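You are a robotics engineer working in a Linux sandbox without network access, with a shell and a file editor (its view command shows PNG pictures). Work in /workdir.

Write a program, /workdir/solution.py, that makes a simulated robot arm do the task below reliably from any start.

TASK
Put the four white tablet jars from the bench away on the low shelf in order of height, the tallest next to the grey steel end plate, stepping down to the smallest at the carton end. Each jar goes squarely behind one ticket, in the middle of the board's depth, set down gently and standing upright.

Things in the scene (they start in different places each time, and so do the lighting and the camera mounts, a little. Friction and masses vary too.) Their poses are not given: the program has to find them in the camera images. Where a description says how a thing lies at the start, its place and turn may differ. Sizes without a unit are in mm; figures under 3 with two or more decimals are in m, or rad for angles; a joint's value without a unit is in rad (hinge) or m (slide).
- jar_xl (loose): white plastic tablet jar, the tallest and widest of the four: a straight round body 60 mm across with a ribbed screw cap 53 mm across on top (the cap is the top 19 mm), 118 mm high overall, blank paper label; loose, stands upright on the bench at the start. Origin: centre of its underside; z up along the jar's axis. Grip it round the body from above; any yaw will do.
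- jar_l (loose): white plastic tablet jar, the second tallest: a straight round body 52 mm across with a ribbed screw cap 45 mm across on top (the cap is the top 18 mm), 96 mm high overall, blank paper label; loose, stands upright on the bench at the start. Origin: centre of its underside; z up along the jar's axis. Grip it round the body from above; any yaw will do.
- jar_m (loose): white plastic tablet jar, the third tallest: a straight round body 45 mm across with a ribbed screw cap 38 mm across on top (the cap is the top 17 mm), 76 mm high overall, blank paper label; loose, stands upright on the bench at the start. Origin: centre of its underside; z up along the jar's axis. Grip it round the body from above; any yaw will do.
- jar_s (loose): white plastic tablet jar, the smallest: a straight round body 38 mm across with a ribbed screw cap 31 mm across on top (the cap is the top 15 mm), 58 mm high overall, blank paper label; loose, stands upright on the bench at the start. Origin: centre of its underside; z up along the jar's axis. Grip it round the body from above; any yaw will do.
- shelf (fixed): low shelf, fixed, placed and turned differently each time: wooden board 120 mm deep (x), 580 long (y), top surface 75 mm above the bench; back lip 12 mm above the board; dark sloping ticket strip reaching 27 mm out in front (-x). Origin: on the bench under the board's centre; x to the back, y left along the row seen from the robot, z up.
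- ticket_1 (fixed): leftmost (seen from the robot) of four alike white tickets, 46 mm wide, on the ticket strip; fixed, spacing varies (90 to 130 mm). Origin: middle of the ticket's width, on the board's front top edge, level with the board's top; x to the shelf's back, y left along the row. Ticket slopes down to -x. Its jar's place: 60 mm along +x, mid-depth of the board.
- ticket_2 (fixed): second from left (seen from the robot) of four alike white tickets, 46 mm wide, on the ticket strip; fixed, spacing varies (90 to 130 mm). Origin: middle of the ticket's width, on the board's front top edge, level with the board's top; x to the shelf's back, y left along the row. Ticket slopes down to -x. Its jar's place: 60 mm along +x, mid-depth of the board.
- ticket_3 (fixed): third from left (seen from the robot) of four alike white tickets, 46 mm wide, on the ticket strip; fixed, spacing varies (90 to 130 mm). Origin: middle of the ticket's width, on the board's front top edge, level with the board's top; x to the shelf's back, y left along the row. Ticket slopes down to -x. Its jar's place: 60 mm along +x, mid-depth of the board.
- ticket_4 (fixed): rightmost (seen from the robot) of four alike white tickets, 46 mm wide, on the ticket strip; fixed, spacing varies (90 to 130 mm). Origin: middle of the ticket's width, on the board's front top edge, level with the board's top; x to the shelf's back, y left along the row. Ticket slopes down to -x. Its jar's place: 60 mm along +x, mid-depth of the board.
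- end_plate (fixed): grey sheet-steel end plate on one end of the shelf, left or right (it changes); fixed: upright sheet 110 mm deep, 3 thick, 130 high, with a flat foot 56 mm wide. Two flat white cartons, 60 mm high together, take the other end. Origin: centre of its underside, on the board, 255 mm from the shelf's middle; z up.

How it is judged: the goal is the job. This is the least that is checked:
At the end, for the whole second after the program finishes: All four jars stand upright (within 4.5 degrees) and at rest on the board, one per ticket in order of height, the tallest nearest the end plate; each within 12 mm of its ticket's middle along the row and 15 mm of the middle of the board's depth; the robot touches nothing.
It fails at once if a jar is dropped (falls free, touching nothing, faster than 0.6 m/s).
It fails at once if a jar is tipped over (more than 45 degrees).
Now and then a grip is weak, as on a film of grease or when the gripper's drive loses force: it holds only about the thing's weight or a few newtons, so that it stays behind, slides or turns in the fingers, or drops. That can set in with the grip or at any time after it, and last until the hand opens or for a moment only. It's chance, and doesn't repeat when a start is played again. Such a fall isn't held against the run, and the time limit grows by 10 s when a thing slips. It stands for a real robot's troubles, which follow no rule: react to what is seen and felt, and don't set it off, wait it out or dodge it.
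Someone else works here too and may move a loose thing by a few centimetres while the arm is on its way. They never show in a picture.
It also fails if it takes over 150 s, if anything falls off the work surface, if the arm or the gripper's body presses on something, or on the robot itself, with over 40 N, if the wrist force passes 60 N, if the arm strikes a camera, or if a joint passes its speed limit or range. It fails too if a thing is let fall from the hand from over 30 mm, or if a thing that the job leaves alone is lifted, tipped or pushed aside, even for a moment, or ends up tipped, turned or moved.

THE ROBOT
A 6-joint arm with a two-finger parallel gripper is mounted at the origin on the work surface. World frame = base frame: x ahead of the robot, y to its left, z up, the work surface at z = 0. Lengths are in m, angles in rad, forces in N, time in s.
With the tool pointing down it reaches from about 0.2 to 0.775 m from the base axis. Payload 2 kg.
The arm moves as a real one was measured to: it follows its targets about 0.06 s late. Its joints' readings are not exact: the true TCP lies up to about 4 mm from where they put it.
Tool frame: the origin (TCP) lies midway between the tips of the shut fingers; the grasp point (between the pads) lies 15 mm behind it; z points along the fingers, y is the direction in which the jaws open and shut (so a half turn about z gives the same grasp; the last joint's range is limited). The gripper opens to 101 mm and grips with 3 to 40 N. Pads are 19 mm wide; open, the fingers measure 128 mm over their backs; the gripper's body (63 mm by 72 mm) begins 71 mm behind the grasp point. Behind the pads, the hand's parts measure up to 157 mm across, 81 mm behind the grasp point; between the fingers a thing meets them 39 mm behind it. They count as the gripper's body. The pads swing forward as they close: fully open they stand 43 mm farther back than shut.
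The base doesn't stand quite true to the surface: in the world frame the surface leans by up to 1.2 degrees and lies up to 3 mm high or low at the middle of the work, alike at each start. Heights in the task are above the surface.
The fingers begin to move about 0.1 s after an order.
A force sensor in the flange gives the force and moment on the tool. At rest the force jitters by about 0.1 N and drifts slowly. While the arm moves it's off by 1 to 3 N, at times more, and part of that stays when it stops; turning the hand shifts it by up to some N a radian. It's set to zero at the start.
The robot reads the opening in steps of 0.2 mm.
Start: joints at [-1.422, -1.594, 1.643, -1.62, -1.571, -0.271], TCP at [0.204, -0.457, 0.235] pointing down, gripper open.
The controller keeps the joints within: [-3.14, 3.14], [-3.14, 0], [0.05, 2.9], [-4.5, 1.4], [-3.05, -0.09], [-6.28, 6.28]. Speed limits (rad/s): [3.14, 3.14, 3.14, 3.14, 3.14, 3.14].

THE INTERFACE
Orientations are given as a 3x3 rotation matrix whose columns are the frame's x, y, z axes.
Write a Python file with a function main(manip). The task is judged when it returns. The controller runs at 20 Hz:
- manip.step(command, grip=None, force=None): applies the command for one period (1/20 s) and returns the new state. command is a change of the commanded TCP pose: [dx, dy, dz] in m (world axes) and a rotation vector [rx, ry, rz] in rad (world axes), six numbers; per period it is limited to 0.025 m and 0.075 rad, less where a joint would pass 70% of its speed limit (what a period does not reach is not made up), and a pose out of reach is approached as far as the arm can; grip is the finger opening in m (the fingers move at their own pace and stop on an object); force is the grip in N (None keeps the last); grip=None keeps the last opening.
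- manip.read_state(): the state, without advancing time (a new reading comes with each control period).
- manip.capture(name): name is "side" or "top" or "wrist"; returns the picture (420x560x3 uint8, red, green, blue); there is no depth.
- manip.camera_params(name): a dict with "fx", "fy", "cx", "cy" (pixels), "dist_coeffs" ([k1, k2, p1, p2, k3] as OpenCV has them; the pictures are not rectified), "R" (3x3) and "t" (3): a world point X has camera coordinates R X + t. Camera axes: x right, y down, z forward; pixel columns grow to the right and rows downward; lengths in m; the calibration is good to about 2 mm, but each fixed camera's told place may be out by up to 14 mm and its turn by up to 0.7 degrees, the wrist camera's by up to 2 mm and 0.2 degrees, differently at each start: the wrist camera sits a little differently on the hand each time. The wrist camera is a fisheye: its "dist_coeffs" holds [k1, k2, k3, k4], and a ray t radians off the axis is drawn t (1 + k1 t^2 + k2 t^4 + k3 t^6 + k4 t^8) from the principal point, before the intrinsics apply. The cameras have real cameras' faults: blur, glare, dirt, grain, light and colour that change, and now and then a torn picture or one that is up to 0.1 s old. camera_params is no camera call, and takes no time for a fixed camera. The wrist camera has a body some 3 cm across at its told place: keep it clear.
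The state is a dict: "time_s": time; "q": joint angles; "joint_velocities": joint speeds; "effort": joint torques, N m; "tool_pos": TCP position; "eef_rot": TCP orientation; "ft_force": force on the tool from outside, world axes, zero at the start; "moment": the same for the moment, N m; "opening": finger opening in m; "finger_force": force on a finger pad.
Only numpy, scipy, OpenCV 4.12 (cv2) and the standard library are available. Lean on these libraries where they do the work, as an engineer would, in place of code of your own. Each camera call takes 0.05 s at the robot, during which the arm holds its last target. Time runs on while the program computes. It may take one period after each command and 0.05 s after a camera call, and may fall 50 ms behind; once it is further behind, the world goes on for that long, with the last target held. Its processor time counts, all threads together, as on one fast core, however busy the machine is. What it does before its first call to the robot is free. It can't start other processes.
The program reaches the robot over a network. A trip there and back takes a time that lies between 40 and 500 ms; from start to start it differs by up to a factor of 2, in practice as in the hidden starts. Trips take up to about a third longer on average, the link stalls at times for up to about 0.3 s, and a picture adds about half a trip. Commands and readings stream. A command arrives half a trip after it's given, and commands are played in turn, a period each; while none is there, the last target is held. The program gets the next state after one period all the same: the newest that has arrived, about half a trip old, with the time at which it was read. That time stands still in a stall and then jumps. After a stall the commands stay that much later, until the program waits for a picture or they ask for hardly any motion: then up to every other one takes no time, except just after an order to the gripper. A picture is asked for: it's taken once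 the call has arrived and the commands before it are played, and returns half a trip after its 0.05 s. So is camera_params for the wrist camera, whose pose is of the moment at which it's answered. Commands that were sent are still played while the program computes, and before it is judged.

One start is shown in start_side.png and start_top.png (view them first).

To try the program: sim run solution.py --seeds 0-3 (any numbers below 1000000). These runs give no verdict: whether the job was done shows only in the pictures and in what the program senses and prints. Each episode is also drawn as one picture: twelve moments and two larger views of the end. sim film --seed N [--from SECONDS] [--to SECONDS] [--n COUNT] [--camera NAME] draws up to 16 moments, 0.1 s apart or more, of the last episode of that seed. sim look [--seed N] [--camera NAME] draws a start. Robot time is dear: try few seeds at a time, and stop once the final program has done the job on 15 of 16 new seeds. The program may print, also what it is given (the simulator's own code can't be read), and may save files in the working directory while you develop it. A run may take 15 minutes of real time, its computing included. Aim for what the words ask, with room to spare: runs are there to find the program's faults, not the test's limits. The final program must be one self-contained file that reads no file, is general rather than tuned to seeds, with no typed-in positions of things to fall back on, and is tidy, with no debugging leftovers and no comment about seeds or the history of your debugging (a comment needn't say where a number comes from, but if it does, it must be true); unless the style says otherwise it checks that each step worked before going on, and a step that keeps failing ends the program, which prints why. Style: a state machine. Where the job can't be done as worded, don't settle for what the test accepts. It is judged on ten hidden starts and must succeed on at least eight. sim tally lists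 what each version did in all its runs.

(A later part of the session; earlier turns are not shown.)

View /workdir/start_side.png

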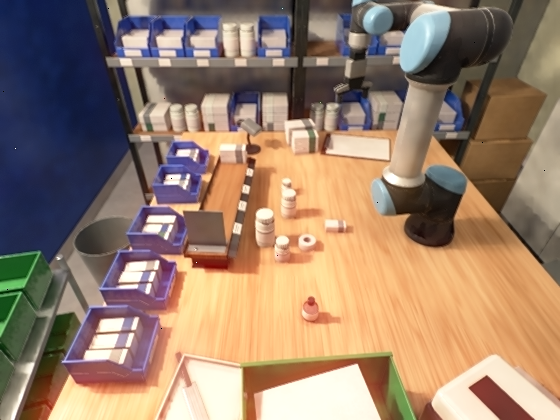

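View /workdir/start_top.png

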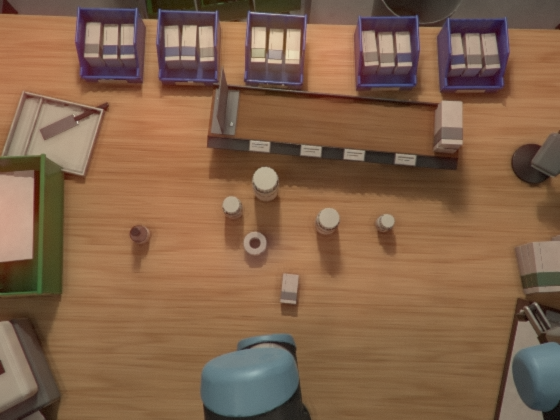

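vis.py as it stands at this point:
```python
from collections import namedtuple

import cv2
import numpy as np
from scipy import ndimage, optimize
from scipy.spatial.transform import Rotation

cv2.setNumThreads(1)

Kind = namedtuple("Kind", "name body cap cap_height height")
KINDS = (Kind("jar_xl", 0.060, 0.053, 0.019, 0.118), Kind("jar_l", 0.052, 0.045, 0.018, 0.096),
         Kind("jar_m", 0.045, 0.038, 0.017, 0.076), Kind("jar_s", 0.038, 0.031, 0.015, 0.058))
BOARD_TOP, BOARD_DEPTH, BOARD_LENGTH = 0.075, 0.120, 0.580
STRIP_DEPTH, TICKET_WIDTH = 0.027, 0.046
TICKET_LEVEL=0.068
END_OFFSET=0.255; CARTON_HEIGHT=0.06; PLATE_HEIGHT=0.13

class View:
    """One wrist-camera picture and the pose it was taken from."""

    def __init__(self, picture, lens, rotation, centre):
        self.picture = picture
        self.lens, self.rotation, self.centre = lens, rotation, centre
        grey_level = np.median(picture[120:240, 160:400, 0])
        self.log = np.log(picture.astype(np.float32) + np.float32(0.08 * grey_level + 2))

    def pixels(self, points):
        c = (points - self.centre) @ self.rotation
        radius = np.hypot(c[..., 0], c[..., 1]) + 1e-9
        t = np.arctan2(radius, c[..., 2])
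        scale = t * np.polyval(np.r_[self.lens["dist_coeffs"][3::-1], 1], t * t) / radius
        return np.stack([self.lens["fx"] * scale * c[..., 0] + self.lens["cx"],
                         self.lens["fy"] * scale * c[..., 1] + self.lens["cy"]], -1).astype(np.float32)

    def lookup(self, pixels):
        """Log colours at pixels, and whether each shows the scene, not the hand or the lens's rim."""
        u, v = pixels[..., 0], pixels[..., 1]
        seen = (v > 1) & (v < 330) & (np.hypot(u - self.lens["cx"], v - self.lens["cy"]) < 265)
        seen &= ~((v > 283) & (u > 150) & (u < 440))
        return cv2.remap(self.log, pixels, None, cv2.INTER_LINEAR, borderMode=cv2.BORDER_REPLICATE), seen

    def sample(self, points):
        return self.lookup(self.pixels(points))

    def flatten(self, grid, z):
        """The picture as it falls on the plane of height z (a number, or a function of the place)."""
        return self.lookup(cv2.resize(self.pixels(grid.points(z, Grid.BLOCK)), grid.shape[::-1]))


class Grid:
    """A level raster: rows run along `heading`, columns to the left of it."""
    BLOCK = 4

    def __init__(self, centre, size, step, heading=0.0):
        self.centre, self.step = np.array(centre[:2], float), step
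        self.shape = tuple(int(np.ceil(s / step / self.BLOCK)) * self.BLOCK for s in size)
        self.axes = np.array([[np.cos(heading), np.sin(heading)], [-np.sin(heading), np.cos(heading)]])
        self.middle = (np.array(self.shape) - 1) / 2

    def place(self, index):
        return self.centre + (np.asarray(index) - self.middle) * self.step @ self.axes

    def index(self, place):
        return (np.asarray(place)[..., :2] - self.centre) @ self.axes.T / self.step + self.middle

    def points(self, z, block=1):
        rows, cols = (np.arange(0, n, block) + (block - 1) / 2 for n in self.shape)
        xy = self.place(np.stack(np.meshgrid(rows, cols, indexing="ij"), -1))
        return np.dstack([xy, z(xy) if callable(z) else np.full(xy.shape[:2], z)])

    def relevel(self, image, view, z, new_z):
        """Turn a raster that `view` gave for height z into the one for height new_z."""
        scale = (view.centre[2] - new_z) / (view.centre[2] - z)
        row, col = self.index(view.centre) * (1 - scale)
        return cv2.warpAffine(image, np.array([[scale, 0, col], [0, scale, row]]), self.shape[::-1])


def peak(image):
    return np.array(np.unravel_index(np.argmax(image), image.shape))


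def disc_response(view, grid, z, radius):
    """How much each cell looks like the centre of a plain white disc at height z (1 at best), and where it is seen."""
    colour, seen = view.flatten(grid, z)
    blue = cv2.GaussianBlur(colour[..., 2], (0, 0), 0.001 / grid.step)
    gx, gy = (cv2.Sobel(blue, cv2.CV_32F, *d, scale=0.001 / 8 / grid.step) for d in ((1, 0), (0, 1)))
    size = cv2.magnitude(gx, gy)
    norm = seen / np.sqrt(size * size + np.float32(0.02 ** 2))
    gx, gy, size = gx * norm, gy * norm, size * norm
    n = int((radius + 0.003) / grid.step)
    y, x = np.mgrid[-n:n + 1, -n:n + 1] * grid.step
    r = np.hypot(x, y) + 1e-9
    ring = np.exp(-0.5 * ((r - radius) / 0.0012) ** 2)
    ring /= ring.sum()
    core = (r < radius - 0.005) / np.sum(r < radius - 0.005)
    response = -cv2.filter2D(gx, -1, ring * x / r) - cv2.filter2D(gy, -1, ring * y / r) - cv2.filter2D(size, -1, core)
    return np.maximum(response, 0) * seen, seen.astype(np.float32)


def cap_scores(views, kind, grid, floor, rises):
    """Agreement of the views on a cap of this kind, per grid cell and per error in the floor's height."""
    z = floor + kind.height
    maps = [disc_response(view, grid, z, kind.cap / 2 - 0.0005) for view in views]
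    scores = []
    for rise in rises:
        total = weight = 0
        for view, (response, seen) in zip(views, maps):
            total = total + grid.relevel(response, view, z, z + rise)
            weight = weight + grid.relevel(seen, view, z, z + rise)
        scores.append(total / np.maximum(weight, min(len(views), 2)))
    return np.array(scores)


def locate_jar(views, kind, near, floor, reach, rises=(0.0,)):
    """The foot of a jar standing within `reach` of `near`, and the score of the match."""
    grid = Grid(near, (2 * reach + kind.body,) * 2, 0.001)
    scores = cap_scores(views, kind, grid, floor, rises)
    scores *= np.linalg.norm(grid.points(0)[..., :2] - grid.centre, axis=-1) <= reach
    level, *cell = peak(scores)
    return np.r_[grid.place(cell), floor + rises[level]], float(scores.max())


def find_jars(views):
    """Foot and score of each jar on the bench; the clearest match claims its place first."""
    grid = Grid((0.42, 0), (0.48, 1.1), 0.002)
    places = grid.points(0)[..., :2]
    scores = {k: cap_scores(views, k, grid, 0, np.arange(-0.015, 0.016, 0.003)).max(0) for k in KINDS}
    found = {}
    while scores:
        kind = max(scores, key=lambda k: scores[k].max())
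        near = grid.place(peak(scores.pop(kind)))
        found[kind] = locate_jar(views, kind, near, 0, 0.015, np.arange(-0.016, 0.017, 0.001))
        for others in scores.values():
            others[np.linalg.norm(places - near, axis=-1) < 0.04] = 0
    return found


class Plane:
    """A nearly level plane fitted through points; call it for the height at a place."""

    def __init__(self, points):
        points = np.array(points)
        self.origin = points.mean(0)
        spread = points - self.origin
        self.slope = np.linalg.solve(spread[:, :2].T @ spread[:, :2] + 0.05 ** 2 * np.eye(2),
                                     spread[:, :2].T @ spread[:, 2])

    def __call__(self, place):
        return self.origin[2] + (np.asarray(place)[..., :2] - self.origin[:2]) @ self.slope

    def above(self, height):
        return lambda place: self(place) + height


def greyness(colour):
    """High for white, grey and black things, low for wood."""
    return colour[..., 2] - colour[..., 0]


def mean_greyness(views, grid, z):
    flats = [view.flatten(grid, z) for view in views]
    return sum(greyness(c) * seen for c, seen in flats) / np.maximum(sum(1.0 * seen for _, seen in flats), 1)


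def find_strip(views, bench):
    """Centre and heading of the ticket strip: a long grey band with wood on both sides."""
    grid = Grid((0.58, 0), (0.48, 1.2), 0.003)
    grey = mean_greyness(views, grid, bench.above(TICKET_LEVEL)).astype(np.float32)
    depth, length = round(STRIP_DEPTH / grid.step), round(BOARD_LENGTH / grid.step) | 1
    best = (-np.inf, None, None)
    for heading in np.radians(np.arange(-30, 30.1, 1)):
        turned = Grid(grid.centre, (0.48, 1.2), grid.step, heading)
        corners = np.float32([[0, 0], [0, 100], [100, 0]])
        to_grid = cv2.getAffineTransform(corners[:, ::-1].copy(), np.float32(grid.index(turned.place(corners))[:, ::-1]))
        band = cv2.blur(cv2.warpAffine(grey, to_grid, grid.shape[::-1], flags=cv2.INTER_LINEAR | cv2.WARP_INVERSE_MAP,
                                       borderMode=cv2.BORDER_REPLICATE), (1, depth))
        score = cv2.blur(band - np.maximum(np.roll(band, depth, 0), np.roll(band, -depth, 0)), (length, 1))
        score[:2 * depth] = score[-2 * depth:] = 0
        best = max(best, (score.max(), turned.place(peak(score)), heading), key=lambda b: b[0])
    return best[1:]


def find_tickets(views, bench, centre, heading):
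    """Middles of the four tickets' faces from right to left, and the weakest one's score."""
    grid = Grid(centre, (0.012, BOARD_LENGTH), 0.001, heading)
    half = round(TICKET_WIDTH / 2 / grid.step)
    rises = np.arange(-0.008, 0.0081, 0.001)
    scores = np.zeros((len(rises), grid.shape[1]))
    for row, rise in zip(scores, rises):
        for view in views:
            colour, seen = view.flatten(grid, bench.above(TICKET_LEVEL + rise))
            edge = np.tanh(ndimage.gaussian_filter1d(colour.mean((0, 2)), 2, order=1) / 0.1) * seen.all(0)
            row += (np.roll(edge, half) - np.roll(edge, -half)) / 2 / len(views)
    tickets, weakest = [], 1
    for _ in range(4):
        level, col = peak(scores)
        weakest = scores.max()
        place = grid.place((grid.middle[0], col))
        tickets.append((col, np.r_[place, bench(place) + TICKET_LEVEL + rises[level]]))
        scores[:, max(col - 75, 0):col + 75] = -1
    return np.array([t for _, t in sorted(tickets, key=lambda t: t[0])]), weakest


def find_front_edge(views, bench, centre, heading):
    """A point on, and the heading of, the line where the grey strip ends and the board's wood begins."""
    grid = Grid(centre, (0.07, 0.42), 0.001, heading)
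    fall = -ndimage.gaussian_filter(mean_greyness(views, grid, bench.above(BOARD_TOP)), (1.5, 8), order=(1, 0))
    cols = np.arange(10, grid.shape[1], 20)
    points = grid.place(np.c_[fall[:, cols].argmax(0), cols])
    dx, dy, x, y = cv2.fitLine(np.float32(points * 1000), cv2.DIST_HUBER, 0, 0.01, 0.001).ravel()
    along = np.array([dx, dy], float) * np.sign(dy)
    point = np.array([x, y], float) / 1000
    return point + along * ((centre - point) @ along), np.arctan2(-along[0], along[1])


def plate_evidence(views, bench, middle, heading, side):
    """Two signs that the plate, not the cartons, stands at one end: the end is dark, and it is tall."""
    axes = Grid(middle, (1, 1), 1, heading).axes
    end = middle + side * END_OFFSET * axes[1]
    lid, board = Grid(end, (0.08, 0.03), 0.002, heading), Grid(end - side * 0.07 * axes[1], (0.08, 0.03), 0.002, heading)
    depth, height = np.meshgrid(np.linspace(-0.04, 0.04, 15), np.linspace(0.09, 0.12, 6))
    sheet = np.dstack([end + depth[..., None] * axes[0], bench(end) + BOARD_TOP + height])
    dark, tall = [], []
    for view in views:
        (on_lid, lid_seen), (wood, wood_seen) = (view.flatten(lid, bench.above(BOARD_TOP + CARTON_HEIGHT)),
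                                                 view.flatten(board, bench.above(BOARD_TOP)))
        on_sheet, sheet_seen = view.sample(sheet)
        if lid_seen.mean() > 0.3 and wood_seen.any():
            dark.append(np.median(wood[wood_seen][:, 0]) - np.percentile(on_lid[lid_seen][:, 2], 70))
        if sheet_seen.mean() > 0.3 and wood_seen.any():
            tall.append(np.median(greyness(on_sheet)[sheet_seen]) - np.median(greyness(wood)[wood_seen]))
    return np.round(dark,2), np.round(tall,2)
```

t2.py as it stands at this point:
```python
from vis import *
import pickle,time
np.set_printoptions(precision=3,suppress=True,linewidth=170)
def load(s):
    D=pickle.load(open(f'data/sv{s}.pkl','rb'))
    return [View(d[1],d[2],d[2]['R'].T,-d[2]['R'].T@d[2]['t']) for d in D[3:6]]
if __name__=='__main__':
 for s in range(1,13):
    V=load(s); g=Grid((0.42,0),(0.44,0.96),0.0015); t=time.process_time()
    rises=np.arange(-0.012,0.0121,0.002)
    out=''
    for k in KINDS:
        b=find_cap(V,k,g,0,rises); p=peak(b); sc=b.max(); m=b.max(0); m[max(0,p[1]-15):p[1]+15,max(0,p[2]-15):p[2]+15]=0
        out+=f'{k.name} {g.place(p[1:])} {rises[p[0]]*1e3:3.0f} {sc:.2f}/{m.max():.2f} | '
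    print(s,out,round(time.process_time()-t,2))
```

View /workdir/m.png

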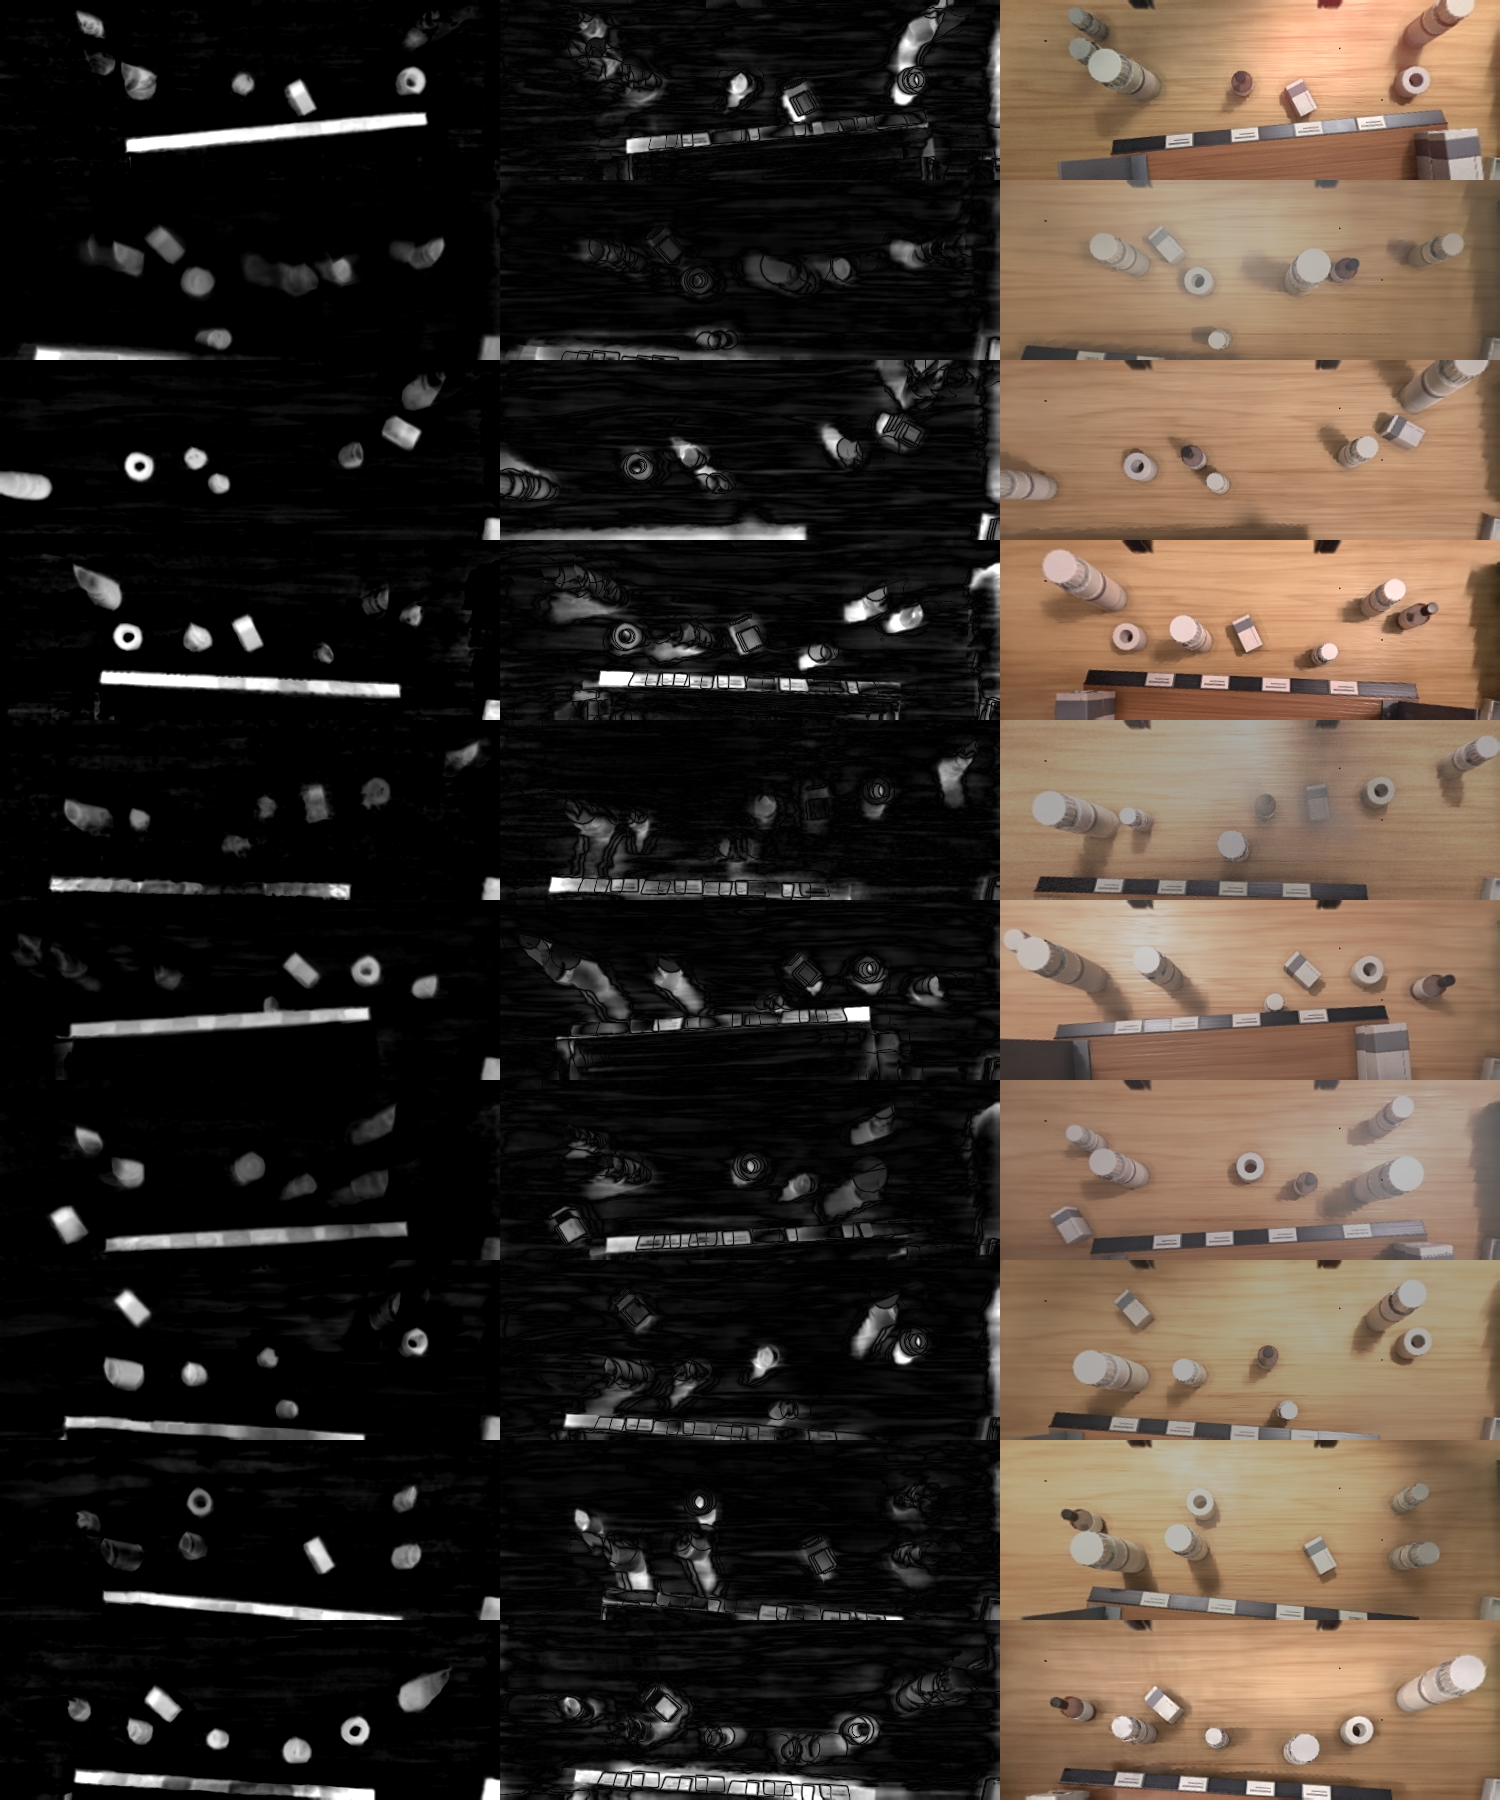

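```bash
cd /workdir; cat > solution.py <<'E'
"""Put four tablet jars on the shelf, one behind each ticket, the tallest next to the end plate.

Everything is measured with the wrist camera: its pictures are laid onto level planes, where a cap
is a disc of known size and the ticket strip a straight band.  `Job` is the state machine.
Units are m, rad, N and s.
"""
from collections import Counter, namedtuple

import cv2
import numpy as np
from scipy import ndimage
from scipy.spatial.transform import Rotation

cv2.setNumThreads(1)

# The things
Kind = namedtuple("Kind", "name body cap cap_height height")
KINDS = (Kind("jar_xl", 0.060, 0.053, 0.019, 0.118), Kind("jar_l", 0.052, 0.045, 0.018, 0.096),
         Kind("jar_m", 0.045, 0.038, 0.017, 0.076), Kind("jar_s", 0.038, 0.031, 0.015, 0.058))
BOARD_TOP, BOARD_DEPTH, BOARD_LENGTH, LIP_HEIGHT = 0.075, 0.120, 0.580, 0.012
STRIP_DEPTH, TICKET_WIDTH, TICKET_LEVEL = 0.027, 0.046, 0.073
END_OFFSET, CARTON_HEIGHT, PLATE_HEIGHT = 0.255, 0.060, 0.130
CLUTTER_HEIGHT = 0.085      # assumed for whatever else stands among the jars

# The hand
PERIOD = 0.05
FULL_OPENING, PAD_CENTRE, FINGER_LINK = 0.101, 0.015, 0.055
JAW_PLAY = 0.011            # gap between each pad and the jar on the way down
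GRIP_FORCE = 25.0

# The job
SURVEY_POSES = ((0.38, -0.33), (0.44, -0.12), (0.44, 0.12), (0.38, 0.33))
TRAVEL_HEIGHT = 0.25        # the empty hand clears the end plate and the shelved jars
GOOD_MATCH = 0.42           # least score of a cap
PLACE_TOLERANCE = 0.007
MAX_TRIES = 5


class Setback(Exception):
    """A step did not work; the job can recover."""


class GiveUp(Exception):
    """The job cannot go on."""


def axes(heading):
    """Rows: the level unit vectors along a heading and to the left of it."""
    return np.array([[np.cos(heading), np.sin(heading)], [-np.sin(heading), np.cos(heading)]])


def pointing_down(yaw):
    c, s = np.cos(yaw), np.sin(yaw)
    return np.array([[c, s, 0], [s, -c, 0], [0, 0, -1]])


def azimuth(place):
    return np.arctan2(place[1], place[0])


def distance(a, b):
    """Level distance."""
    return np.linalg.norm(np.asarray(a)[..., :2] - np.asarray(b)[..., :2], axis=-1)


def at_height(place, z):
    return np.r_[place[:2], z]


def peak(image):
    return np.array(np.unravel_index(np.argmax(image), image.shape))


# ---------------------------------------------------------------------------------------- pictures

class Plane:
    """A nearly level plane fitted through points; call it for its height at a place."""

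    def __init__(self, points):
        points = np.array(points)
        self.origin = points.mean(0)
        spread = points - self.origin
        self.slope = np.linalg.solve(spread[:, :2].T @ spread[:, :2] + 0.05 ** 2 * np.eye(2),
                                     spread[:, :2].T @ spread[:, 2])

    def __call__(self, place):
        return self.origin[2] + (np.asarray(place)[..., :2] - self.origin[:2]) @ self.slope

    def above(self, height):
        return lambda place: self(place) + height


class Grid:
    """A level raster: the row number grows along `heading`, the column number to the left of it."""
    BLOCK = 4

    def __init__(self, centre, size, step, heading=0.0):
        self.centre, self.step, self.axes = np.array(centre[:2], float), step, axes(heading)
        self.shape = tuple(int(np.ceil(s / step / self.BLOCK)) * self.BLOCK for s in size)
        self.middle = (np.array(self.shape) - 1) / 2

    def place(self, index):
        return self.centre + (np.asarray(index) - self.middle) * self.step @ self.axes

    def index(self, place):
        return (np.asarray(place)[..., :2] - self.centre) @ self.axes.T / self.step + self.middle

    def places(self, block=1):
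        rows, cols = (np.arange(0, n, block) + (block - 1) / 2 for n in self.shape)
        return self.place(np.stack(np.meshgrid(rows, cols, indexing="ij"), -1))

    def relevel(self, image, view, z, new_z):
        """Turn a raster that `view` gave for height z into the one for height new_z."""
        scale = (view.centre[2] - new_z) / (view.centre[2] - z)
        row, col = self.index(view.centre) * (1 - scale)
        return cv2.warpAffine(image, np.array([[scale, 0, col], [0, scale, row]]), self.shape[::-1])


class View:
    """One wrist-camera picture, in log colours, and the pose it was taken from."""

    def __init__(self, picture, lens, rotation, centre):
        self.lens, self.rotation, self.centre = lens, rotation, centre
        dark_level = 0.08 * np.median(picture[120:240, 160:400, 0]) + 2
        self.log = np.log(picture.astype(np.float32) + np.float32(dark_level))

    def pixels(self, points):
        c = (points - self.centre) @ self.rotation
        radius = np.hypot(c[..., 0], c[..., 1]) + 1e-9
        t = np.arctan2(radius, c[..., 2])
        scale = t * np.polyval(np.r_[self.lens["dist_coeffs"][3::-1], 1], t * t) / radius
        return np.stack([self.lens["fx"] * scale * c[..., 0] + self.lens["cx"],
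                         self.lens["fy"] * scale * c[..., 1] + self.lens["cy"]], -1).astype(np.float32)

    def lookup(self, pixels):
        """Colours at pixels, and whether each shows the scene, not the hand's body or the lens's rim."""
        u, v = pixels[..., 0], pixels[..., 1]
        seen = (v > 1) & (v < 330) & (np.hypot(u - self.lens["cx"], v - self.lens["cy"]) < 265)
        seen &= ~((v > 283) & (u > 150) & (u < 440))
        return cv2.remap(self.log, pixels, None, cv2.INTER_LINEAR, borderMode=cv2.BORDER_REPLICATE), seen

    def flatten(self, grid, z):
        """The picture as it falls on the plane of height z (a number, or a function of the place)."""
        xy = grid.places(Grid.BLOCK)
        points = np.dstack([xy, z(xy) if callable(z) else np.full(xy.shape[:2], z)])
        return self.lookup(cv2.resize(self.pixels(points), grid.shape[::-1]))


# -------------------------------------------------------------------------------------------- jars

def disc_response(view, grid, z, radius):
    """How much each cell looks like the centre of a plain white disc at height z (0 to 1), and if it is seen."""
    colour, seen = view.flatten(grid, z)
    blue = cv2.GaussianBlur(colour[..., 2], (0, 0), 0.001 / grid.step)
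    gx, gy = (cv2.Sobel(blue, cv2.CV_32F, *d, scale=0.001 / 8 / grid.step) for d in ((1, 0), (0, 1)))
    slope = cv2.magnitude(gx, gy)
    weight = seen / np.sqrt(slope * slope + np.float32(0.02 ** 2))
    n = int((radius + 0.003) / grid.step)
    y, x = np.mgrid[-n:n + 1, -n:n + 1] * grid.step
    r = np.hypot(x, y) + 1e-9
    rim = np.exp(-0.5 * ((r - radius) / 0.0012) ** 2)
    rim /= rim.sum()
    core = (r < radius - 0.005) / np.sum(r < radius - 0.005)
    outline = -cv2.filter2D(gx * weight, -1, rim * x / r) - cv2.filter2D(gy * weight, -1, rim * y / r)
    pattern = cv2.filter2D(slope * weight, -1, core)
    return np.maximum(outline - pattern, 0) * seen, seen.astype(np.float32)


def cap_scores(views, kind, grid, floor, rises):
    """How well the views agree on a cap of this kind, per error in the floor's height and per cell."""
    z = floor + kind.height
    maps = [disc_response(view, grid, z, kind.cap / 2 - 0.0005) for view in views]
    scores = []
    for rise in rises:
        total = weight = 0
        for view, (response, seen) in zip(views, maps):
            total = total + grid.relevel(response, view, z, z + rise)
            weight = weight + grid.relevel(seen, view, z, z + rise)
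        scores.append(total / np.maximum(weight, min(len(views), 2)))
    return np.array(scores)


def locate_jar(views, kind, near, reach, rises=(0.0,)):
    """The foot of the jar that stands within `reach` of the point `near`, and the score of the match."""
    grid = Grid(near, (2 * reach + kind.body,) * 2, 0.001)
    scores = cap_scores(views, kind, grid, near[2], rises) * (distance(grid.places(), near) <= reach)
    level, *cell = peak(scores)
    return np.r_[grid.place(cell), near[2] + rises[level]], float(scores.max())


def find_jars(views):
    """Foot and score of each jar on the bench; the clearest match claims its place first."""
    grid = Grid((0.42, 0), (0.48, 1.1), 0.002)
    places = grid.places()
    scores = {k: cap_scores(views, k, grid, 0, np.arange(-0.015, 0.016, 0.003)).max(0) for k in KINDS}
    found = {}
    while scores:
        kind = max(scores, key=lambda k: scores[k].max())
        near = at_height(grid.place(peak(scores.pop(kind))), 0)
        found[kind] = locate_jar(views, kind, near, 0.015, np.arange(-0.016, 0.017, 0.001))
        for others in scores.values():
            others[distance(places, near) < 0.04] = 0
    return found


def find_clutter(views, bench, near):
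    """Places around `near` at which no view shows the bench's wood."""
    grid = Grid(near, (0.32, 0.32), 0.002)
    excess = []
    for view in views:
        colour, seen = view.flatten(grid, bench.above(0.015))
        tint = cv2.GaussianBlur(colour[..., 2] - colour[..., 1], (0, 0), 1)
        wood = cv2.resize(ndimage.percentile_filter(tint[::6, ::6], 40, 11), grid.shape[::-1])
        excess.append(np.where(seen, tint - wood, np.inf))
    excess = np.min(excess, 0)
    things = ndimage.binary_opening((excess > 0.035) & np.isfinite(excess), iterations=2)
    return grid.places()[things]


# ------------------------------------------------------------------------------------------- shelf

def mean_greyness(views, grid, z):
    """Blue over red, averaged over the views: high for white, grey and black things, low for wood."""
    flats = [view.flatten(grid, z) for view in views]
    count = sum(seen.astype(np.float32) for _, seen in flats)
    grey = sum((c[..., 2] - c[..., 0]) * seen for c, seen in flats) / np.maximum(count, 1)
    return np.where(count > 0, grey, np.median(grey[count > 0]))


def find_strip(views, bench):
    """Centre and heading of the ticket strip: a long grey band with wood on both sides."""
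    size = (0.48, 1.2)
    grid = Grid((0.58, 0), size, 0.003)
    grey = mean_greyness(views, grid, bench.above(TICKET_LEVEL))
    depth, length = round(STRIP_DEPTH / grid.step), round(BOARD_LENGTH / grid.step) | 1
    corners = np.float32([[0, 0], [0, 100], [100, 0]])
    matches = []
    for heading in np.radians(np.arange(-30, 31)):
        turned = Grid(grid.centre, size, grid.step, heading)
        turn = cv2.getAffineTransform(np.float32(grid.index(turned.place(corners[:, ::-1]))[:, ::-1]), corners)
        band = cv2.blur(cv2.warpAffine(grey, turn, grid.shape[::-1], borderValue=float(np.median(grey))), (1, depth))
        contrast = band - np.maximum(np.roll(band, depth, 0), np.roll(band, -depth, 0))
        score = cv2.blur(np.tanh(contrast / 0.3), (length, 1), borderType=cv2.BORDER_CONSTANT)
        matches.append((score.max(), turned.place(peak(score)), heading))
    return max(matches, key=lambda match: match[0])[1:]


def find_tickets(views, bench, centre, heading):
    """Middles of the four tickets' faces from right to left, and the weakest one's score."""
    grid = Grid(centre, (0.012, BOARD_LENGTH), 0.001, heading)
    half = round(TICKET_WIDTH / 2 / grid.step)
    rises = np.arange(-0.010, 0.0101, 0.001)
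    scores = np.zeros((len(rises), grid.shape[1]))
    for row, rise in zip(scores, rises):
        for view in views:
            colour, seen = view.flatten(grid, bench.above(TICKET_LEVEL + rise))
            edge = np.tanh(ndimage.gaussian_filter1d(colour.mean((0, 2)), 2, order=1) / 0.1) * seen.all(0)
            row += (np.roll(edge, half) - np.roll(edge, -half)) / 2 / len(views)
    tickets = {}
    for _ in range(4):
        level, col = peak(scores)
        weakest = scores.max()
        place = grid.place((grid.middle[0], col))
        tickets[col] = np.r_[place, bench(place) + TICKET_LEVEL + rises[level]]
        scores[:, max(col - 3 * half, 0):col + 3 * half] = -1
    return np.array([tickets[col] for col in sorted(tickets)]), weakest


def find_front_edge(views, bench, centre, heading):
    """Middle and heading of the line where the grey strip ends and the board's wood begins."""
    grid = Grid(centre, (0.07, 0.42), 0.001, heading)
    fall = -ndimage.gaussian_filter(mean_greyness(views, grid, bench.above(BOARD_TOP)), (1.5, 8), order=(1, 0))
    cols = np.arange(10, grid.shape[1], 20)
    points = grid.place(np.c_[fall[:, cols].argmax(0), cols])
    line = cv2.fitLine(np.float32(points * 1000), cv2.DIST_HUBER, 0, 0.01, 0.001).ravel().astype(float)
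    along, point = line[:2] * np.sign(line[1]), line[2:] / 1000
    return point + along * ((centre - point) @ along), np.arctan2(-along[0], along[1])


class Shelf:
    """The shelf as the views show it.  Its frame starts at the middle of the board's front edge."""

    def __init__(self, views, bench):
        centre, heading = find_strip(views, bench)
        self.tickets, self.ticket_score = find_tickets(views, bench, centre, heading)
        self.origin, self.heading = find_front_edge(views, bench, centre, heading)
        self.axes = axes(self.heading)
        self.plate_lead = self.end_whiteness(views, bench, -1) - self.end_whiteness(views, bench, 1)
        self.plate_side = 1 if self.plate_lead > 0 else -1

    def local(self, place):
        return (np.asarray(place)[..., :2] - self.origin) @ self.axes.T

    def world(self, local):
        return self.origin + np.asarray(local) @ self.axes

    def end_whiteness(self, views, bench, side):
        """Brightness of the place where the cartons' top would be, against the board beside it."""
        lid, board = (Grid(self.world((BOARD_DEPTH / 2, side * y)), (0.08, 0.03), 0.002, self.heading)
                      for y in (END_OFFSET, END_OFFSET - 0.07))
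        contrasts = []
        for view in views:
            top, top_seen = view.flatten(lid, bench.above(BOARD_TOP + CARTON_HEIGHT))
            wood, wood_seen = view.flatten(board, bench.above(BOARD_TOP))
            if top_seen.mean() > 0.3 and wood_seen.any():
                contrasts.append(np.percentile(top[top_seen][:, 2], 70) - np.median(wood[wood_seen][:, 0]))
        return np.mean(contrasts) if contrasts else np.nan

    def doubt(self):
        """What is wrong with the measurement, or None."""
        depth, along = self.local(self.tickets).T
        gaps = np.diff(along)
        if self.ticket_score < 0.25 or gaps.min() < 0.084 or gaps.max() > 0.136:
            return "the four tickets are not clear"
        if np.abs(depth + STRIP_DEPTH / 2).max() > 0.007:
            return "the board's edge is not clear"
        if not abs(self.plate_lead) > 0.15:
            return "the end plate is not clear"
        return None

    def slots(self):
        """Each jar's place on the board."""
        from_plate = self.local(self.tickets)[::-self.plate_side, 1]
        return {kind: self.world((BOARD_DEPTH / 2, y)) for kind, y in zip(KINDS, from_plate)}

    def covers(self, place):
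        depth, along = self.local(place)
        return 0 < depth < BOARD_DEPTH and abs(along) < BOARD_LENGTH / 2

    def outline(self):
        """Points (x, y, height above the bench) on the parts that the hand must miss."""
        row = np.arange(-BOARD_LENGTH / 2, BOARD_LENGTH / 2 + 0.004, 0.004)
        across = np.arange(0, BOARD_DEPTH, 0.004)
        lines = [(-STRIP_DEPTH, row, BOARD_TOP), (BOARD_DEPTH, row, BOARD_TOP + LIP_HEIGHT),
                 (across - STRIP_DEPTH, row[0], BOARD_TOP), (across - STRIP_DEPTH, row[-1], BOARD_TOP),
                 (across, self.plate_side * END_OFFSET, BOARD_TOP + PLATE_HEIGHT),
                 (across, -self.plate_side * (END_OFFSET - 0.03), BOARD_TOP + CARTON_HEIGHT)]
        points = np.vstack([np.column_stack(np.broadcast_arrays(*line)) for line in lines])
        return np.c_[self.world(points[:, :2]), points[:, 2]]


# -------------------------------------------------------------------------------------------- hand

def pad_retreat(opening):
    """How far behind their shut place the pads stand: the fingers swing on parallel links."""
    shut = 0.058
    return FINGER_LINK * (np.sqrt(1 - shut ** 2) - np.sqrt(1 - (shut + opening / 2 / FINGER_LINK) ** 2))


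def grip_height(kind):
    """Height of the TCP above a jar's foot that puts the pads on the body, just under the cap."""
    return kind.height - kind.cap_height - 0.012 - PAD_CENTRE - pad_retreat(kind.body)


def hand_clearance(tcp, yaw, kind, obstacles):
    """Least distance from the hand, about to grip a jar, to things given as points (x, y, z of the top)."""
    x, y = np.abs((obstacles[:, :2] - tcp[:2]) @ axes(yaw).T).T
    jaw, tips = kind.body / 2 + JAW_PLAY, tcp[2] + pad_retreat(kind.body)
    boxes = ((0.010, jaw + 0.014, tips), (0.016, jaw + 0.030, tips + 0.040), (0.036, 0.040, tcp[2] + 0.086))
    return min(np.linalg.norm(np.maximum([x - half_x, y - half_y, bottom - obstacles[:, 2]], 0), axis=0).min()
               for half_x, half_y, bottom in boxes)


class Arm:
    """Smooth moves, guarded moves, the gripper and the wrist camera."""

    def __init__(self, manip):
        self.manip = manip
        self.lens = manip.camera_params("wrist")
        self.state = manip.read_state()
        self.position, self.rotation = self.state["tool_pos"].copy(), self.state["eef_rot"].copy()
        self.camera_turn = self.rotation.T @ self.lens["R"].T
        self.camera_offset = self.rotation.T @ (-self.lens["R"].T @ self.lens["t"] - self.position)
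        self.jaws = FULL_OPENING

    @property
    def yaw(self):
        return azimuth(self.rotation[:, 0])

    @property
    def opening(self):
        return self.state["opening"]

    def step(self, shift=(0, 0, 0), turn=(0, 0, 0)):
        """One control period; says whether a new reading came."""
        before = self.state["time_s"]
        self.state = self.manip.step(np.r_[shift, turn], self.jaws, GRIP_FORCE)
        self.position = self.position + shift
        self.rotation = Rotation.from_rotvec(turn).as_matrix() @ self.rotation
        return self.state["time_s"] > before

    def wait(self, readings):
        """Hold still for some new readings, and return them."""
        states = []
        while len(states) < readings:
            if self.step():
                states.append(self.state)
        return states

    def force(self):
        return np.mean([state["ft_force"] for state in self.wait(3)], 0)

    def settle(self):
        """Wait for the arm to come to rest; if that is short of the target, take it as the target."""
        still = 0
        while still < 20:
            self.wait(1)
            still = still + 1 if np.abs(self.state["joint_velocities"]).max() < 0.01 else 0
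            turn = Rotation.from_matrix(self.state["eef_rot"] @ self.rotation.T).magnitude()
            if still and np.linalg.norm(self.state["tool_pos"] - self.position) < 0.0005 and turn < 0.003:
                return
        self.position, self.rotation = self.state["tool_pos"].copy(), self.state["eef_rot"].copy()

    def glide(self, position, rotation=None, speed=0.3, watch=None):
        """Send a straight move with a soft start and stop; `watch` is called after each period."""
        shift = position - self.position
        turn = Rotation.from_matrix((self.rotation if rotation is None else rotation) @ self.rotation.T).as_rotvec()
        length = np.linalg.norm(shift)
        duration = max(np.pi / 2 * max(length / speed, np.linalg.norm(turn) / 1.1), np.sqrt(5 * length), PERIOD)
        for part in np.diff(1 - np.cos(np.linspace(0, np.pi, int(np.ceil(duration / PERIOD)) + 1))) / 2:
            self.step(shift * part, turn * part)
            if watch:
                watch()

    def move(self, position, rotation=None, speed=0.3, watch=None):
        """Go to a pose and come to rest there."""
        for _ in range(3):
            self.glide(position, rotation, speed, watch)
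            self.settle()
            if np.linalg.norm(self.position - position) < 0.001:
                return
        raise Setback("the arm cannot reach %s" % np.round(position, 3))

    def rise(self, z):
        if self.position[2] < z - 0.001:
            self.glide(at_height(self.position, z))

    def lower(self, z, speed, limit, rest_force):
        """Go down to height z, pausing while readings are missing; True if pushed back by `limit` first."""
        fresh = True
        while self.position[2] > z + 1e-6:
            fresh = self.step((0, 0, -min(speed * PERIOD, self.position[2] - z) * fresh))
            if self.state["ft_force"][2] - rest_force[2] > limit:
                return True
        self.settle()
        return self.state["ft_force"][2] - rest_force[2] > limit

    def set_jaws(self, opening):
        """Order an opening and wait until the fingers have reached it or are stopped by something."""
        self.jaws = opening
        for _ in range(30):
            first, _, last = self.wait(3)
            stopped = abs(last["opening"] - first["opening"]) < 0.0003 and last["finger_force"] > 1
            if abs(self.opening - opening) < 0.001 or (stopped and opening < self.opening):
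                return

    def look(self):
        """A picture from where the arm rests."""
        self.wait(2)
        picture = self.manip.capture("wrist")
        self.state = self.manip.read_state()
        position, rotation = self.state["tool_pos"], self.state["eef_rot"]
        return View(picture, self.lens, rotation @ self.camera_turn, position + rotation @ self.camera_offset)


# --------------------------------------------------------------------------------------------- job

class Job:
    """The state machine.  Each state is a method that returns the next state, or raises a Setback."""

    def __init__(self, manip):
        self.arm = Arm(manip)
        self.views = []             # the survey
        self.bench = self.shelf = None
        self.slots = {}             # where each jar's foot belongs
        self.feet = {}              # where each jar's foot was last seen
        self.kind = None            # the jar in work
        self.tries = Counter()

    def run(self):
        state = self.survey
        while state:
            try:
                state = state()
            except Setback as setback:
                self.say("%s: %s" % (state.__name__, setback))
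                self.count(state.__name__, setback)
                state = self.recover

    def say(self, text):
        print("%6.1f s  %s%s" % (self.arm.state["time_s"], self.kind.name + ": " if self.kind else "", text))

    def count(self, step, reason):
        self.tries[step, self.kind] += 1
        if self.tries[step, self.kind] >= MAX_TRIES:
            raise GiveUp("%s failed %d times; last: %s" % (step, MAX_TRIES, reason))

    def floor(self, place):
        """The point under a place on the board or, beside the shelf, on the bench."""
        return at_height(place, self.bench(place) + BOARD_TOP * self.shelf.covers(place))

    def view_from(self, place, yaw, z=TRAVEL_HEIGHT):
        """A picture with the camera above a place."""
        rotation = pointing_down(yaw)
        self.arm.rise(z)
        self.arm.move(at_height(place[:2] - (rotation @ self.arm.camera_offset)[:2], z), rotation)
        return self.arm.look()

    def obstacles(self, foot, view):
        """Points (x, y, z of the top) on everything around a jar."""
        clutter = find_clutter(self.views + [view], self.bench, foot)
        clutter = clutter[(distance(clutter, foot) > self.kind.body / 2 + 0.008)
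                          & ((self.shelf.local(clutter)[:, 0] < -STRIP_DEPTH - 0.005)
                             | (np.abs(self.shelf.local(clutter)[:, 1]) > BOARD_LENGTH / 2))]
        points = np.vstack([np.c_[clutter, np.full(len(clutter), CLUTTER_HEIGHT)], self.shelf.outline()])
        points[:, 2] += self.bench(points)
        angles = np.linspace(0, 2 * np.pi, 36)
        rim = np.c_[np.cos(angles), np.sin(angles), np.zeros(36)]
        return np.vstack([points] + [other + rim * kind.body / 2 + (0, 0, kind.height)
                                     for kind, other in self.feet.items() if kind != self.kind])

    # States

    def survey(self):
        """Find the jars, the bench's plane and the shelf."""
        arm = self.arm
        shift = 0.025 * self.tries["survey", None]
        for x, y in SURVEY_POSES[::-1 if arm.position[1] > 0 else 1]:
            arm.move(np.array([x + shift, y, TRAVEL_HEIGHT]), pointing_down(0), speed=0.4)
            self.views.append(arm.look())
        found = find_jars(self.views)
        for kind, (_, score) in found.items():
            if score < 0.3:
                raise Setback("%s is not to be seen" % kind.name)
        self.feet = {kind: foot for kind, (foot, _) in found.items()}
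        self.bench = Plane(list(self.feet.values()))
        return self.measure_shelf

    def measure_shelf(self):
        """Look at the shelf from above, and settle which jar goes where."""
        centre, heading = find_strip(self.views, self.bench)
        spread = 0.12 + 0.03 * self.tries["measure_shelf", None]
        for along in (spread, -spread):
            self.views.append(self.view_from(centre + (0.05, along) @ axes(heading), heading))
        shelf = Shelf(self.views, self.bench)
        if shelf.doubt():
            raise Setback(shelf.doubt())
        self.shelf = shelf
        self.bench = Plane([*self.feet.values(), *(shelf.tickets - (0, 0, TICKET_LEVEL))])
        self.slots = {kind: self.floor(place) for kind, place in shelf.slots().items()}
        self.say("the end plate is on the %s" % ("left" if shelf.plate_side > 0 else "right"))
        return self.choose

    def choose(self):
        """Take the tallest jar that is not in its place: that keeps tall neighbours out of the hand's way."""
        self.kind = next((k for k in KINDS if distance(self.feet[k], self.slots[k]) > PLACE_TOLERANCE), None)
        return self.plan_grip if self.kind else self.inspect

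    def plan_grip(self):
        """Look straight down at the jar, and pick the turn of the hand that leaves most room."""
        kind = self.kind
        view = self.view_from(self.feet[kind], 0.5 * azimuth(self.feet[kind]))
        foot, score = locate_jar([view], kind, self.feet[kind], 0.07)
        if score < GOOD_MATCH:
            raise Setback("the jar is not where it was")
        self.feet[kind] = foot = self.floor(foot)
        obstacles = self.obstacles(foot, view)
        tcp = foot + (0, 0, grip_height(kind))
        yaws = azimuth(foot) + np.radians(np.arange(-90, 91, 5))
        room = np.array([hand_clearance(tcp, yaw, kind, obstacles) for yaw in yaws])
        best = np.argmax(np.minimum(room, 0.025) - 0.002 * np.abs(yaws - self.arm.yaw))
        self.grip_yaw, self.room = yaws[best], room[best]
        return self.aim

    def aim(self):
        """Hover over the jar until a picture confirms that it is under the fingers."""
        arm, kind = self.arm, self.kind
        planned = self.feet[kind]
        arm.jaws = kind.body + 2 * JAW_PLAY
        arm.glide(at_height(planned, arm.position[2]), pointing_down(self.grip_yaw))
        for _ in range(3):
            arm.move(self.feet[kind] + (0, 0, kind.height + 0.010))
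            foot, score = locate_jar([arm.look()], kind, self.feet[kind], 0.06)
            if score < GOOD_MATCH:
                raise Setback("the jar is not under the hand")
            self.feet[kind] = self.floor(foot)
            if distance(foot, planned) > 0.010:
                raise Setback("the jar has been moved")
            if distance(foot, arm.position) < 0.004:
                return self.descend
        raise Setback("the pictures disagree on where the jar is")

    def descend(self):
        """Bring the open fingers down around the jar."""
        arm, kind = self.arm, self.kind
        foot = self.feet[kind]
        arm.move(at_height(foot, arm.position[2]))
        if arm.lower(foot[2] + grip_height(kind), 0.05, 6.0, arm.force()):
            raise Setback("the fingers met something")
        arm.look()
        return self.grip

    def grip(self):
        arm, kind = self.arm, self.kind
        arm.set_jaws(kind.cap - 0.008)
        if abs(arm.opening - kind.body) > 0.003:
            raise Setback("the fingers closed to %.1f mm" % (1000 * arm.opening))
        arm.look()
        return self.lift

    def check_hold(self):
        if self.arm.opening < self.kind.cap - 0.004:
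            raise Setback("the jar has slipped out")

    def carry_height(self):
        """Height of the TCP at which the jar in hand clears the board and all that stands on the bench."""
        tops = [kind.height for kind, foot in self.feet.items() if kind != self.kind and not self.shelf.covers(foot)]
        return self.bench(self.arm.position) + max(tops + [CLUTTER_HEIGHT]) + 0.03 + grip_height(self.kind)

    def lift(self):
        arm, kind = self.arm, self.kind
        arm.move(at_height(arm.position, self.carry_height()), speed=0.15, watch=self.check_hold)
        arm.look()
        return self.carry

    def carry(self):
        """Bring the jar in over the shelf's front, with the jaws across the board and clear of the neighbours."""
        arm, shelf, slot = self.arm, self.shelf, self.slots[self.kind]
        yaw = min((shelf.heading - np.pi / 2, shelf.heading + np.pi / 2), key=lambda y: abs(y - arm.yaw))
        z = arm.position[2]
        arm.glide(at_height(slot[:2] - 0.13 * shelf.axes[0], z), pointing_down(yaw), 0.25, self.check_hold)
        arm.move(at_height(slot, z), speed=0.2, watch=self.check_hold)
        arm.look()
        return self.set_down

    def set_down(self):
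        """Lower the jar until the board is felt to carry it."""
        arm = self.arm
        touch = self.slots[self.kind][2] + grip_height(self.kind)
        rest = arm.force()
        if not (arm.lower(touch + 0.008, 0.04, 3.0, rest) or arm.lower(touch - 0.010, 0.008, 2.0, rest)):
            raise Setback("the board was not felt")
        self.check_hold()
        self.feet[self.kind] = self.slots[self.kind]
        return self.release

    def release(self):
        """Let go, back off, and see where the jar stands."""
        arm, kind = self.arm, self.kind
        arm.set_jaws(kind.body + 2 * JAW_PLAY)
        arm.move(self.feet[kind] + (0, 0, kind.height + 0.02))
        foot, score = locate_jar([arm.look()], kind, self.feet[kind], 0.04)
        if score < GOOD_MATCH:
            raise Setback("the jar is not standing where it was let go")
        self.feet[kind] = self.floor(foot)
        self.say("set down %.1f mm from its place" % (1000 * distance(foot, self.slots[kind])))
        return self.choose

    def inspect(self):
        """See that all four jars still stand in their places."""
        return None

    def recover(self):
        """Open the hand, back off, and start the jar afresh."""
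        arm = self.arm
        arm.settle()
        if not self.shelf:
            return self.measure_shelf if self.bench else self.survey
        arm.set_jaws(self.kind.body + 2 * JAW_PLAY)
        arm.rise(TRAVEL_HEIGHT)
        return self.choose


def main(manip):
    try:
        Job(manip).run()
        print("All four jars stand in their places.")
    except GiveUp as reason:
        print("Giving up:", reason)
E
cat > devtail.py <<'E'

# ---- dev wrapper
import pickle, sys, traceback
_LOG=dict(views=[],trace=[],ev=[]); _cur=['']
_main=main
_vi=View.__init__
def _v(self,picture,lens,rotation,centre):
    _vi(self,picture,lens,rotation,centre); _LOG['views'].append((picture,lens,rotation,centre,_cur[0],dict(_J[0].arm.state),_J[0].kind and _J[0].kind.name))
View.__init__=_v
_st=Arm.step
def _s(self,*a,**k):
    r=_st(self,*a,**k); s=self.state
    _LOG['trace'].append((_cur[0],s['time_s'],*s['tool_pos'],*self.position,*s['ft_force'],s['opening'],s['finger_force'],*s['moment'])); return r
Arm.step=_s
_lj=locate_jar
def locate_jar(views,kind,near,*a,**k):
    r=_lj(views,kind,near,*a,**k); _LOG['ev'].append(f"{_J[0].arm.state['time_s']:.1f} {_cur[0]} {kind.name} {np.round(r[0]*1e3,1)} d={np.round((r[0]-near)*1e3,1)} sc={r[1]:.2f}"); return r
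_J=[None]
_ji=Job.__init__
def _j(self,m): _J[0]=self; _ji(self,m)
Job.__init__=_j
def _wrap(n):
    f=getattr(Job,n)
    def g(self):
        _cur[0]=n
        r=f(self)
        if n=='measure_shelf' and self.shelf: s=self.shelf; _LOG['ev'].append(f"shelf {s.origin} {s.heading:.3f} tk {s.ticket_score:.2f} lead {s.plate_lead:.2f} {np.round(s.local(s.tickets)*1e3,1).tolist()} slope {self.bench.slope} z {self.bench((0.45,0)):.4f}")
        if n=='plan_grip' and hasattr(self,'grip_yaw'): _LOG['ev'].append(f"yaw {np.degrees(self.grip_yaw):.0f} room {getattr(self,'room',0)*1e3:.0f}")
        if n=='set_down': _LOG['ev'].append(f"touch err {(self.arm.position[2]-self.slots[self.kind][2]-grip_height(self.kind))*1e3:.1f} open {self.arm.opening*1e3:.1f}")
        return r
    g.__name__=n; setattr(Job,n,g)
_src=[n for n,f in vars(Job).items() if callable(f) and f.__code__.co_argcount==1 and f.__code__.co_firstlineno>=Job.survey.__code__.co_firstlineno and n not in('check_hold','carry_height')]
for _n in _src: _wrap(_n)
def main(m):
    try: _main(m)
    except Exception: traceback.print_exc(file=sys.stdout)
    finally:
        i=int(_LOG['views'][0][0].astype(np.int64).sum()); _LOG['slots']={k.name:v for k,v in _J[0].slots.items()}
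        pickle.dump(_LOG,open(f'data/r_{i}.pkl','wb')); print('id',i)
E
cat > go.sh <<'E'
#!/bin/bash
cat ${2:-solution.py} devtail.py > dev.py
sim run dev.py --seeds $1 > last.log 2>&1
python3 - <<'P'
import re,os
s=None
for l in open('last.log'):
    m=re.match(r'seed (\d+):',l)
    if m: s=m[1]
    m=re.match(r'\s+id (\d+)',l)
    if m: os.replace(f'data/r_{m[1]}.pkl',f'data/run{s}.pkl')
    elif 'printed:' not in l: print(l.rstrip().replace('(forces smoothed over 0.04 s; joint_speed as a share of its limit)',''))
P
E
chmod +x go.sh
cat > ev.py <<'E'
import pickle,sys
for s in sys.argv[1:]:
    print('--',s); print('\n'.join(pickle.load(open(f'data/run{s}.pkl','rb'))['ev']))
E
cat > sheet.py <<'E'
import pickle,sys,cv2,numpy as np
L=pickle.load(open(f'data/run{sys.argv[1]}.pkl','rb'))['views']
a=int(sys.argv[2]); b=int(sys.argv[3]); crop=len(sys.argv)>4
T=[]
for i,v in list(enumerate(L))[a:b]:
    im=np.clip(v[0][:,:,::-1]*(150/np.median(v[0][60:200,100:460,0])),0,255).astype(np.uint8)
    if crop: im=cv2.resize(im[130:340,145:425],None,fx=1.5,fy=1.5,interpolation=cv2.INTER_CUBIC)
    im=np.ascontiguousarray(im); cv2.putText(im,f"{i} {v[4]} {v[5]['time_s']:.1f} {v[6]}",(5,18),0,0.55,(0,255,0),2); T.append(im)
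n=4 if crop else 3
while len(T)%n: T.append(T[0]*0)
cv2.imwrite('m.png',np.vstack([np.hstack(T[i:i+n]) for i in range(0,len(T),n)]))
E
python3 - <<'E'
from solution import *
import pickle,time
for s in range(1,13):
    D=pickle.load(open(f'data/sv{s}.pkl','rb'))
    V=[View(d[1],d[2],d[2]['R'].T,-d[2]['R'].T@d[2]['t']) for d in D[3:6]]
    J=find_jars(V); b=Plane([j[0] for j in J.values()]); t=time.process_time(); S=Shelf(V,b); print(s,S.origin,S.doubt(),S.plate_lead,time.process_time()-t)
E
./go.sh 2-3; python3 ev.py 2 3
```

```text
1 [0.52001831 0.04749871] None -0.8721187 0.09200211599999997
2 [ 0.61570504 -0.11000795] None 0.18607879 0.09409458800000037
3 [ 0.63465732 -0.12959941] None 0.75315726 0.09728891199999978
4 [0.61801916 0.06753279] None -0.7583749 0.09093130400000016
5 [0.54001709 0.00071547] None 0.9196707 0.10304391400000057
6 [ 0.58231551 -0.08264486] None 0.67645997 0.08692529700000051
7 [ 0.59176563 -0.04418642] None 0.8453287 0.09518742399999969
8 [ 0.50210054 -0.05059671] None -0.97585934 0.08777774100000002
9 [0.5633154  0.01264412] None -0.63000697 0.08930149700000012
10 [ 0.58798775 -0.05620795] None -0.796261 0.09392557600000018
11 [0.58430505 0.00706726] None -0.9621453 0.10782840699999952
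12 [ 0.57935463 -0.04346536] None 0.6484257 0.0943585320000011
seed 2: ran (50.58 s, 1.12 s of it while the program computed)
  peaks : {'wrist_N': 3.61, 'joint_speed': 0.64}
      12.8 s  measure_shelf: the four tickets are not clear
      19.0 s  measure_shelf: the four tickets are not clear
      26.2 s  measure_shelf: the arm cannot reach [ 0.761 -0.393  0.25 ]
      37.3 s  measure_shelf: the arm cannot reach [ 0.766 -0.42   0.25 ]
      49.1 s  measure_shelf: the arm cannot reach [ 0.769 -0.45   0.25 ]
    Giving up: measure_shelf failed 5 times; last: the arm cannot reach [ 0.769 -0.45   0.25 ]
seed 3: ran (34.5 s, 0.94 s of it while the program computed)
  peaks : {'wrist_N': 2.37, 'joint_speed': 0.42}; upsets: ['jar_xl was moved 25 mm at 6.2 s']
      12.7 s  measure_shelf: the four tickets are not clear
      19.5 s  measure_shelf: the arm cannot reach [0.749 0.324 0.25 ]
      23.8 s  measure_shelf: the arm cannot reach [0.748 0.354 0.25 ]
      28.3 s  measure_shelf: the arm cannot reach [0.747 0.384 0.25 ]
      33.1 s  measure_shelf: the arm cannot reach [0.746 0.414 0.25 ]
    Giving up: measure_shelf failed 5 times; last: the arm cannot reach [0.746 0.414 0.25 ]
seed 2 drawn, picture: /workdir/pics/film_15_2.png
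seed 3 drawn, picture: /workdir/pics/film_15_3.png
2 run
-- 2
7.3 survey jar_s [558.5 -58.5  -3. ] d=[-0.5  0.5 -3. ] sc=0.82
7.3 survey jar_xl [441.5  99.5   0. ] d=[0.5 0.5 0. ] sc=0.80
7.3 survey jar_m [393.5 345.5   3. ] d=[0.5 0.5 3. ] sc=0.79
7.3 survey jar_l [ 401.5 -237.5   -6. ] d=[ 0.5 -0.5 -6. ] sc=0.75
-- 3
7.2 survey jar_s [487.5 -61.5  -3. ] d=[-1.5 -0.5 -3. ] sc=0.81
7.2 survey jar_m [432.5 201.5   3. ] d=[-0.5  0.5  3. ] sc=0.77
7.2 survey jar_l [ 493.5 -433.5  -10. ] d=[  0.5   1.5 -10. ] sc=0.76
7.2 survey jar_xl [313.5 331.5   6. ] d=[0.5 0.5 6. ] sc=0.61
```

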